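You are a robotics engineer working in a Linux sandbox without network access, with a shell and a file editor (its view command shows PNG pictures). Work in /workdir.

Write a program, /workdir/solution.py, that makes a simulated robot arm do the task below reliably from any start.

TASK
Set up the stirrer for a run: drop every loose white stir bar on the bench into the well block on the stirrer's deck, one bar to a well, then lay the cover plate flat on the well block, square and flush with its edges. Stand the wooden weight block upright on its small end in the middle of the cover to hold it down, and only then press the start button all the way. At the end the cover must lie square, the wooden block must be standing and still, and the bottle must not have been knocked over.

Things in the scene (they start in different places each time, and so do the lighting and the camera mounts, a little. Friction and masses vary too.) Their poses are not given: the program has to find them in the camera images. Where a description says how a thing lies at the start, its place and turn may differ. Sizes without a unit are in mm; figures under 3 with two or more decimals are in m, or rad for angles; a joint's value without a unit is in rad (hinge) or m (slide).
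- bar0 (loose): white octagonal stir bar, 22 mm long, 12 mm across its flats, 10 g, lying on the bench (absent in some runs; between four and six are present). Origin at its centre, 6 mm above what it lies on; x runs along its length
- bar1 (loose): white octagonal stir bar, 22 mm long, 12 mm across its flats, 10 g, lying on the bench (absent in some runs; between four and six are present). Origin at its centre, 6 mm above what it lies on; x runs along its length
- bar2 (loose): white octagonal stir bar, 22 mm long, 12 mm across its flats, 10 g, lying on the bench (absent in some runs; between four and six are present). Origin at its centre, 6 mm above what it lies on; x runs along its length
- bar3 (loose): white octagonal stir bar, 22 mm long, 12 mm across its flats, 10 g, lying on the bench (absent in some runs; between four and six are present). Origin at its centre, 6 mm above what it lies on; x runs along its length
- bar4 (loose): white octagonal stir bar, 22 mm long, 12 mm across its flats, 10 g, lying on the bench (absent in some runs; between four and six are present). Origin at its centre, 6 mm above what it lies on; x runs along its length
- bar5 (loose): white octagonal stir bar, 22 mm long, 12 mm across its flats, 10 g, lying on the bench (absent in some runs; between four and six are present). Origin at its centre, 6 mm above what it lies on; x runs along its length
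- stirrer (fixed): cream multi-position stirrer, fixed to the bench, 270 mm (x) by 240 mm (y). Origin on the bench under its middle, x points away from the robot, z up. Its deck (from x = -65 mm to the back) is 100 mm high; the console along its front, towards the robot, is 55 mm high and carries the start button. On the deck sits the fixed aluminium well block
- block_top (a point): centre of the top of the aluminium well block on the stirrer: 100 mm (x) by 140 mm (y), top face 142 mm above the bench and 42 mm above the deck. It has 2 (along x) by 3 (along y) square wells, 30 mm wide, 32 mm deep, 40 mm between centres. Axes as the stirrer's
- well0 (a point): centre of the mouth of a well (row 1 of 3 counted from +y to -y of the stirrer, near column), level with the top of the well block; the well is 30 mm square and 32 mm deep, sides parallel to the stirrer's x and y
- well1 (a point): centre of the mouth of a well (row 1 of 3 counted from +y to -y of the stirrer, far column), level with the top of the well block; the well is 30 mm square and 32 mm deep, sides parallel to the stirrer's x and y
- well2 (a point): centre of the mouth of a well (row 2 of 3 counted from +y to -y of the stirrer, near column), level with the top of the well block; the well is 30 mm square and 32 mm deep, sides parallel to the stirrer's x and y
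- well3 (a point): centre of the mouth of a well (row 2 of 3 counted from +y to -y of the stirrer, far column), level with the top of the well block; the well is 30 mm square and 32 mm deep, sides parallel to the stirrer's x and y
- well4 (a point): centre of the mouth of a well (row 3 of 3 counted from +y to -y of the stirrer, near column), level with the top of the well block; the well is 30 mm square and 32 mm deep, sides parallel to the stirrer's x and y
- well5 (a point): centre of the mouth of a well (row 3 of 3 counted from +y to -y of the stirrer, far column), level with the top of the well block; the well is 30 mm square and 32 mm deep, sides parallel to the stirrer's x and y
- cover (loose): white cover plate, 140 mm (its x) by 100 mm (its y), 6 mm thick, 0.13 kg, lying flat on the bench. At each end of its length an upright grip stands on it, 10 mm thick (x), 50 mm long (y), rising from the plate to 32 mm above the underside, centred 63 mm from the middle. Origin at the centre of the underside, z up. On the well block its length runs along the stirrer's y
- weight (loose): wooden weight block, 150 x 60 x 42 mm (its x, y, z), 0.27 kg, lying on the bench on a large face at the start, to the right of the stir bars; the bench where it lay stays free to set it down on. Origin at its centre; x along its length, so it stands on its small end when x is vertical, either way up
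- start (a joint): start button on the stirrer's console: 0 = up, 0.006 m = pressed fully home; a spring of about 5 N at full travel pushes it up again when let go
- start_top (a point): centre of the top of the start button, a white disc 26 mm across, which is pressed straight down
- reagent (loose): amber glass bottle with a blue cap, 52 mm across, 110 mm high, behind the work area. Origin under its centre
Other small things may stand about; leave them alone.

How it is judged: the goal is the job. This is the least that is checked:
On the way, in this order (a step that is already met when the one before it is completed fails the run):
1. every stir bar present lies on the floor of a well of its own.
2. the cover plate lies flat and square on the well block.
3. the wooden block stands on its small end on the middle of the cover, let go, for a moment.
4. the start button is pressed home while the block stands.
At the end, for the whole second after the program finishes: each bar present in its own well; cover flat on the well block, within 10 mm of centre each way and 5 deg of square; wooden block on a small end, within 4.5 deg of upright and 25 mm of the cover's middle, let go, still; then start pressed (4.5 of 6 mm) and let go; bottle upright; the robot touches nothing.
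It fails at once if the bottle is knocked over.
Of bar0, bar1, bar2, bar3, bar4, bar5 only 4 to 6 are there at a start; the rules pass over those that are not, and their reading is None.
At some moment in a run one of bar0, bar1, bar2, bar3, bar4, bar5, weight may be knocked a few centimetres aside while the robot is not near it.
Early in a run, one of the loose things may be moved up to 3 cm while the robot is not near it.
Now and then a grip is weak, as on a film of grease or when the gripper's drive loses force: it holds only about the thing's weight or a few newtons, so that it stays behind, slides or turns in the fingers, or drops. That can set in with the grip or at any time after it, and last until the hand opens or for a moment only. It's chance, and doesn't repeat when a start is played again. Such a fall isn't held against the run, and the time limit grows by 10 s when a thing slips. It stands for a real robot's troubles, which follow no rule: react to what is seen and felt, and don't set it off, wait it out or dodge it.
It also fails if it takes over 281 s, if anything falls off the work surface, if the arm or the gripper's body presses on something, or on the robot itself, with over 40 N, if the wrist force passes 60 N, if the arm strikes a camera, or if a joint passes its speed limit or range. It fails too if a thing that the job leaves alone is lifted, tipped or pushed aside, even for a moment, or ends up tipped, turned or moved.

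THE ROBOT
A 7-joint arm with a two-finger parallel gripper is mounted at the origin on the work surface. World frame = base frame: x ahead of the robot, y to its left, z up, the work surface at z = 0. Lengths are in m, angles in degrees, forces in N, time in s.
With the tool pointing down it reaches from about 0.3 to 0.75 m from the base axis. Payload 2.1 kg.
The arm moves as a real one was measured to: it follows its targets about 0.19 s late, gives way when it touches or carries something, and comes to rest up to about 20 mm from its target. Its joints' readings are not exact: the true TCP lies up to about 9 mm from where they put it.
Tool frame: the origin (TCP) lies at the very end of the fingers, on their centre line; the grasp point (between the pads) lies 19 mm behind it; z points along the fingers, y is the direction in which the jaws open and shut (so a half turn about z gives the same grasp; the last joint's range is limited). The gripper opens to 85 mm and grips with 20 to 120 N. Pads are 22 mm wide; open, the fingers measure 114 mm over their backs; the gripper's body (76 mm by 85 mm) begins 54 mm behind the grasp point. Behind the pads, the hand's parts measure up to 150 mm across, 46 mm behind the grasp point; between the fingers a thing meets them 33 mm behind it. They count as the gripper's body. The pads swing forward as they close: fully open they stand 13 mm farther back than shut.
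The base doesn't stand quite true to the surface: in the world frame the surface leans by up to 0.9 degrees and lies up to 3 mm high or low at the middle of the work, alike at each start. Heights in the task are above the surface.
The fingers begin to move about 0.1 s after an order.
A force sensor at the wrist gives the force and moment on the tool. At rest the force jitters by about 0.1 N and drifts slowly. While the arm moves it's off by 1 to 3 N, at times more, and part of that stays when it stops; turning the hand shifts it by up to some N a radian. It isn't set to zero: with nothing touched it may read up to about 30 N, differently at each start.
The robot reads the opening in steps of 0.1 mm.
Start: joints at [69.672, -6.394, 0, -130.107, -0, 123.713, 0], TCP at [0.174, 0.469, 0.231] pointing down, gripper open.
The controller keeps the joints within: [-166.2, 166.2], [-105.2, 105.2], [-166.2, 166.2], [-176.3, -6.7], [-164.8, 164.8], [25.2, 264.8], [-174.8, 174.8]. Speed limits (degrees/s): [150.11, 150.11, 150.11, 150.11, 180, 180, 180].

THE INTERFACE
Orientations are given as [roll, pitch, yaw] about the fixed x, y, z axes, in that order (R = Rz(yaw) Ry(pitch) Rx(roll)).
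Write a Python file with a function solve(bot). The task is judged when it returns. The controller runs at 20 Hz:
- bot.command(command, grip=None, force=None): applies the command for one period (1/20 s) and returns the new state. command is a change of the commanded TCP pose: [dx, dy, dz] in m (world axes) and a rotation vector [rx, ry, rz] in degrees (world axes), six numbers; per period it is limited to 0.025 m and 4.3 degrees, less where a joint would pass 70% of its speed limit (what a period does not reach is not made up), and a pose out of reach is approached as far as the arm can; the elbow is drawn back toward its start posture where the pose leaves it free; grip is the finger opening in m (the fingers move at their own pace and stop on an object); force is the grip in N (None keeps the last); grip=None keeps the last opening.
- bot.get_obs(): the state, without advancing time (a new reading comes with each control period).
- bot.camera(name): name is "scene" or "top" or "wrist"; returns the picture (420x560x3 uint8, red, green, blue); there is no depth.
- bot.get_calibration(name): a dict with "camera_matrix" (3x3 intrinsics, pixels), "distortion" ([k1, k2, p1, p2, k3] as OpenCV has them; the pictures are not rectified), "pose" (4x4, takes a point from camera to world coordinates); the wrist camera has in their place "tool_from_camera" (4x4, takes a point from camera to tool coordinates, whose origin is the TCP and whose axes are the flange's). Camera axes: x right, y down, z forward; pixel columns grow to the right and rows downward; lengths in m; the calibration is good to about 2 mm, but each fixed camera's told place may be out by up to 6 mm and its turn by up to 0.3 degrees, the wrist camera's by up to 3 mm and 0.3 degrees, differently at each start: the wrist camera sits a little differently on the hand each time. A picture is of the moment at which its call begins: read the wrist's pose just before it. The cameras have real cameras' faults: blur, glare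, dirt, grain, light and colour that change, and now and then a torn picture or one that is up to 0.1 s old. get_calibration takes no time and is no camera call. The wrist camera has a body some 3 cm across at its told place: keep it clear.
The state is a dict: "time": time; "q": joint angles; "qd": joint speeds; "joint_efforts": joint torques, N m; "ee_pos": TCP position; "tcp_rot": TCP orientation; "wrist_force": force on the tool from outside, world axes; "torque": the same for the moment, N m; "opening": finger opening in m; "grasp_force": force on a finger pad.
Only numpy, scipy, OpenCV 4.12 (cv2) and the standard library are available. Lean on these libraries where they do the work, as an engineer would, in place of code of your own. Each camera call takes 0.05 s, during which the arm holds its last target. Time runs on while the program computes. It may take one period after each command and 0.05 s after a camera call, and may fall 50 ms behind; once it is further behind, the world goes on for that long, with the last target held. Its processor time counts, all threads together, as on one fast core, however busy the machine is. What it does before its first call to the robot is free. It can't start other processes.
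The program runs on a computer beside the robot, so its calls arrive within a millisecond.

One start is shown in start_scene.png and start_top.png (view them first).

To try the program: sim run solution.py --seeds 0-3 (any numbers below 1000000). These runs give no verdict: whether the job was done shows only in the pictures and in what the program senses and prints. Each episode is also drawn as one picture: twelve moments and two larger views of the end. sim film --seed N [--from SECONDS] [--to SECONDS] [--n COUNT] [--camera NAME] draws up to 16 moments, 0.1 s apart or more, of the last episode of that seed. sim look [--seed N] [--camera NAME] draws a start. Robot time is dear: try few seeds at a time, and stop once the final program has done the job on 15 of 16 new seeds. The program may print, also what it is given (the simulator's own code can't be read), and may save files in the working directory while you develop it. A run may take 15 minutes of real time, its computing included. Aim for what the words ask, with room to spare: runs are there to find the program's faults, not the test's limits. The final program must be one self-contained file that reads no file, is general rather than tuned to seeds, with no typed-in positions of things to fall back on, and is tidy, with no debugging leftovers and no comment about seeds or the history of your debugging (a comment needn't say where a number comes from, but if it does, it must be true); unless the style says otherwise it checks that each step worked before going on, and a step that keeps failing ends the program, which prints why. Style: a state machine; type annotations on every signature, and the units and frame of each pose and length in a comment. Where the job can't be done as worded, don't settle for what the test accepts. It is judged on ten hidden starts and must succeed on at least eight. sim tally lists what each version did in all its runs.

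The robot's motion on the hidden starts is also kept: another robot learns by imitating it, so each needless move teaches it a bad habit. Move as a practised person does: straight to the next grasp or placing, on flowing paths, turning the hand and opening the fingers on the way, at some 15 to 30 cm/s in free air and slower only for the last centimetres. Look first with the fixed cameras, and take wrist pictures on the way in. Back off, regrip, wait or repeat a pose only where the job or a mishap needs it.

View /workdir/start_scene.png

View /workdir/start_top.png

```bash
cd /workdir; ls -la; sim --help; sim run --help; sim look --help; sim film --help; nproc; python3 -c "import cv2,scipy,numpy;print(cv2.__version__,scipy.__version__,numpy.__version__)"; python3 -V; python3 -c "import matplotlib"
```

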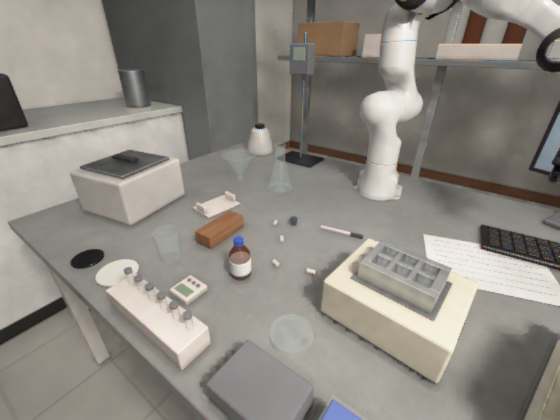

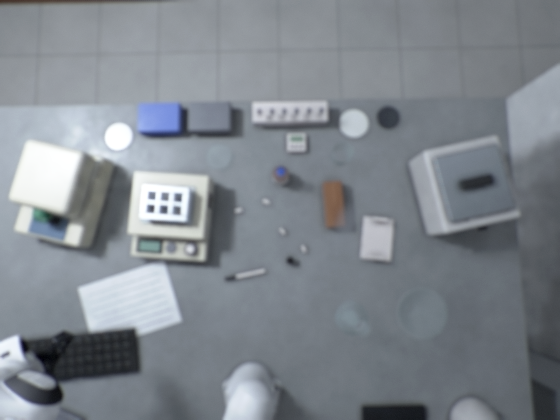

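```text
total 492
drwxr-xr-x  3 agent agent   4096 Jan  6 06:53 .
drwxr-xr-x 23 root  root    4096 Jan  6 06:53 ..
drwxr-xr-x  2 agent agent   4096 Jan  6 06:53 pics
-rw-r--r--  1 agent agent 257924 Jan  1  1970 start_scene.png
-rw-r--r--  1 agent agent 232794 Jan  1  1970 start_top.png
usage: sim [-h] {run,look,film,tally} ...

positional arguments:
  {run,look,film,tally}

options:
  -h, --help            show this help message and exit
usage: sim run [-h] [--seeds SEEDS] [--film] program

positional arguments:
  program

options:
  -h, --help     show this help message and exit
  --seeds SEEDS
  --film
usage: sim look [-h] [--seed SEED] [--camera CAMERA]

options:
  -h, --help       show this help message and exit
  --seed SEED
  --camera CAMERA
usage: sim film [-h] [--seed SEED] [--from START] [--to STOP] [--n N]
                [--camera CAMERA]

options:
  -h, --help       show this help message and exit
  --seed SEED
  --from START
  --to STOP
  --n N
  --camera CAMERA
4
4.12.0 1.16.1 2.3.5
Python 3.13.15
Traceback (most recent call last):
  File "<string>", line 1, in <module>
    import matplotlib
ModuleNotFoundError: No module named 'matplotlib'
```

```bash
cd /workdir; mkdir -p data; cat > probe0.py <<'E'
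import numpy as np, cv2, pickle, time
def solve(bot):
    o=bot.get_obs(); print(o)
    d={'obs':o}
    for n in ('scene','top','wrist'):
        c=bot.get_calibration(n); print(n,c); d[n+'_cal']=c
        d[n]=[bot.camera(n) for _ in range(4)]
    print([a for a in dir(bot) if not a.startswith('_')])
    pickle.dump(d,open('data/p0_%d.pkl'%int(time.time()*1000),'wb'))
E
sim run probe0.py --seeds 0; ls data pics; for s in 1 2 3; do sim look --seed $s --camera top; done; sim tally
```

```text
seed 0: ran (1.9 s)
  peaks (forces smoothed over 0.04 s; joint_speed as a share of its limit): {'wrist_N': 0.05, 'joint_speed': 0.0}
  printed:
    {'time': 0.0, 'q': array([ 6.96706724e+01, -6.04796037e+00,  1.43847033e-03, -1.30072977e+02,
           -5.77539324e-04,  1.23715538e+02,  1.88869831e-03]), 'qd': array([-0.11508008, -0.02638326, -0.09336114,  0.00463691,  0.04784831,
            0.17947976,  0.00440355]), 'joint_efforts': array([  0.2206379 , -27.70953152,   0.13115375,  23.34768656,
             0.66765202,   2.53884864,  -0.06047556]), 'ee_pos': array([0.17357684, 0.46853179, 0.2285686 ]), 'tcp_rot': array([179.99935957,   0.309479  ,  69.67053385]), 'wrist_force': array([  3.37147448,   6.41883091, -10.74764105]), 'torque': array([ 0.15444907, -0.20693627, -0.07830457]), 'grasp_force': 0.0, 'opening': 0.08537600000000001}
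    scene {'camera_matrix': array([[288.98333333,   0.        , 279.5       ],
           [  0.        , 288.98333333, 209.5       ],
           [  0.        ,   0.        ,   1.        ]]), 'distortion': array([-0.0033,  0.0014,  0.    ,  0.    ,  0.    ]), 'pose': array([[-6.24555232e-01,  4.39482725e-01, -6.45589418e-01,
             1.03864923e+00],
           [ 7.80980299e-01,  3.52231328e-01, -5.15754655e-01,
             3.13373588e-01],
           [ 7.31556971e-04, -8.26309885e-01, -5.63215269e-01,
             5.28631166e-01],
           [ 0.00000000e+00,  0.00000000e+00,  0.00000000e+00,
             1.00000000e+00]])}
    top {'camera_matrix': array([[379.93375,   0.     , 279.43   ],
           [  0.     , 379.435  , 208.17   ],
           [  0.     ,   0.     ,   1.     ]]), 'distortion': array([-0.05131,  0.06301, -0.00028,  0.00131, -0.0217 ]), 'pose': array([[-0.00736605, -0.99247754,  0.12220506,  0.4172623 ],
           [-0.99995649,  0.0066112 , -0.00658122, -0.08922485],
           [ 0.00572379, -0.12224822, -0.99248305,  1.23762102],
           [ 0.        ,  0.        ,  0.        ,  1.        ]])}
    wrist {'camera_matrix': array([[369.36666667,   0.        , 276.93333333],
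           [  0.        , 369.36666667, 209.61666667],
           [  0.        ,   0.        ,   1.        ]]), 'distortion': array([0.043, 0.   , 0.   , 0.   , 0.   ]), 'tool_from_camera': array([[-6.17646369e-04,  9.58048766e-01,  2.86604572e-01,
            -7.35350995e-02],
           [-9.99999239e-01, -8.97681143e-04,  8.45682295e-04,
            -8.28138227e-03],
           [ 1.06748440e-03, -2.86603831e-01,  9.58048592e-01,
            -1.42278016e-01],
           [ 0.00000000e+00,  0.00000000e+00,  0.00000000e+00,
             1.00000000e+00]])}
    ['PlanningError', 'camera', 'command', 'get_calibration', 'get_obs']
1 run
data:
p0_1799218422479.pkl

pics:
picture: /workdir/pics/look_1.png
picture: /workdir/pics/look_2.png
picture: /workdir/pics/look_3.png
version 1, probe0.py: 1 runs, on seeds 0; peak wrist force 0 N, highest fall 0 mm, largest shift of a thing to be left alone 0 mm
The program as it stands hasn't run.
```

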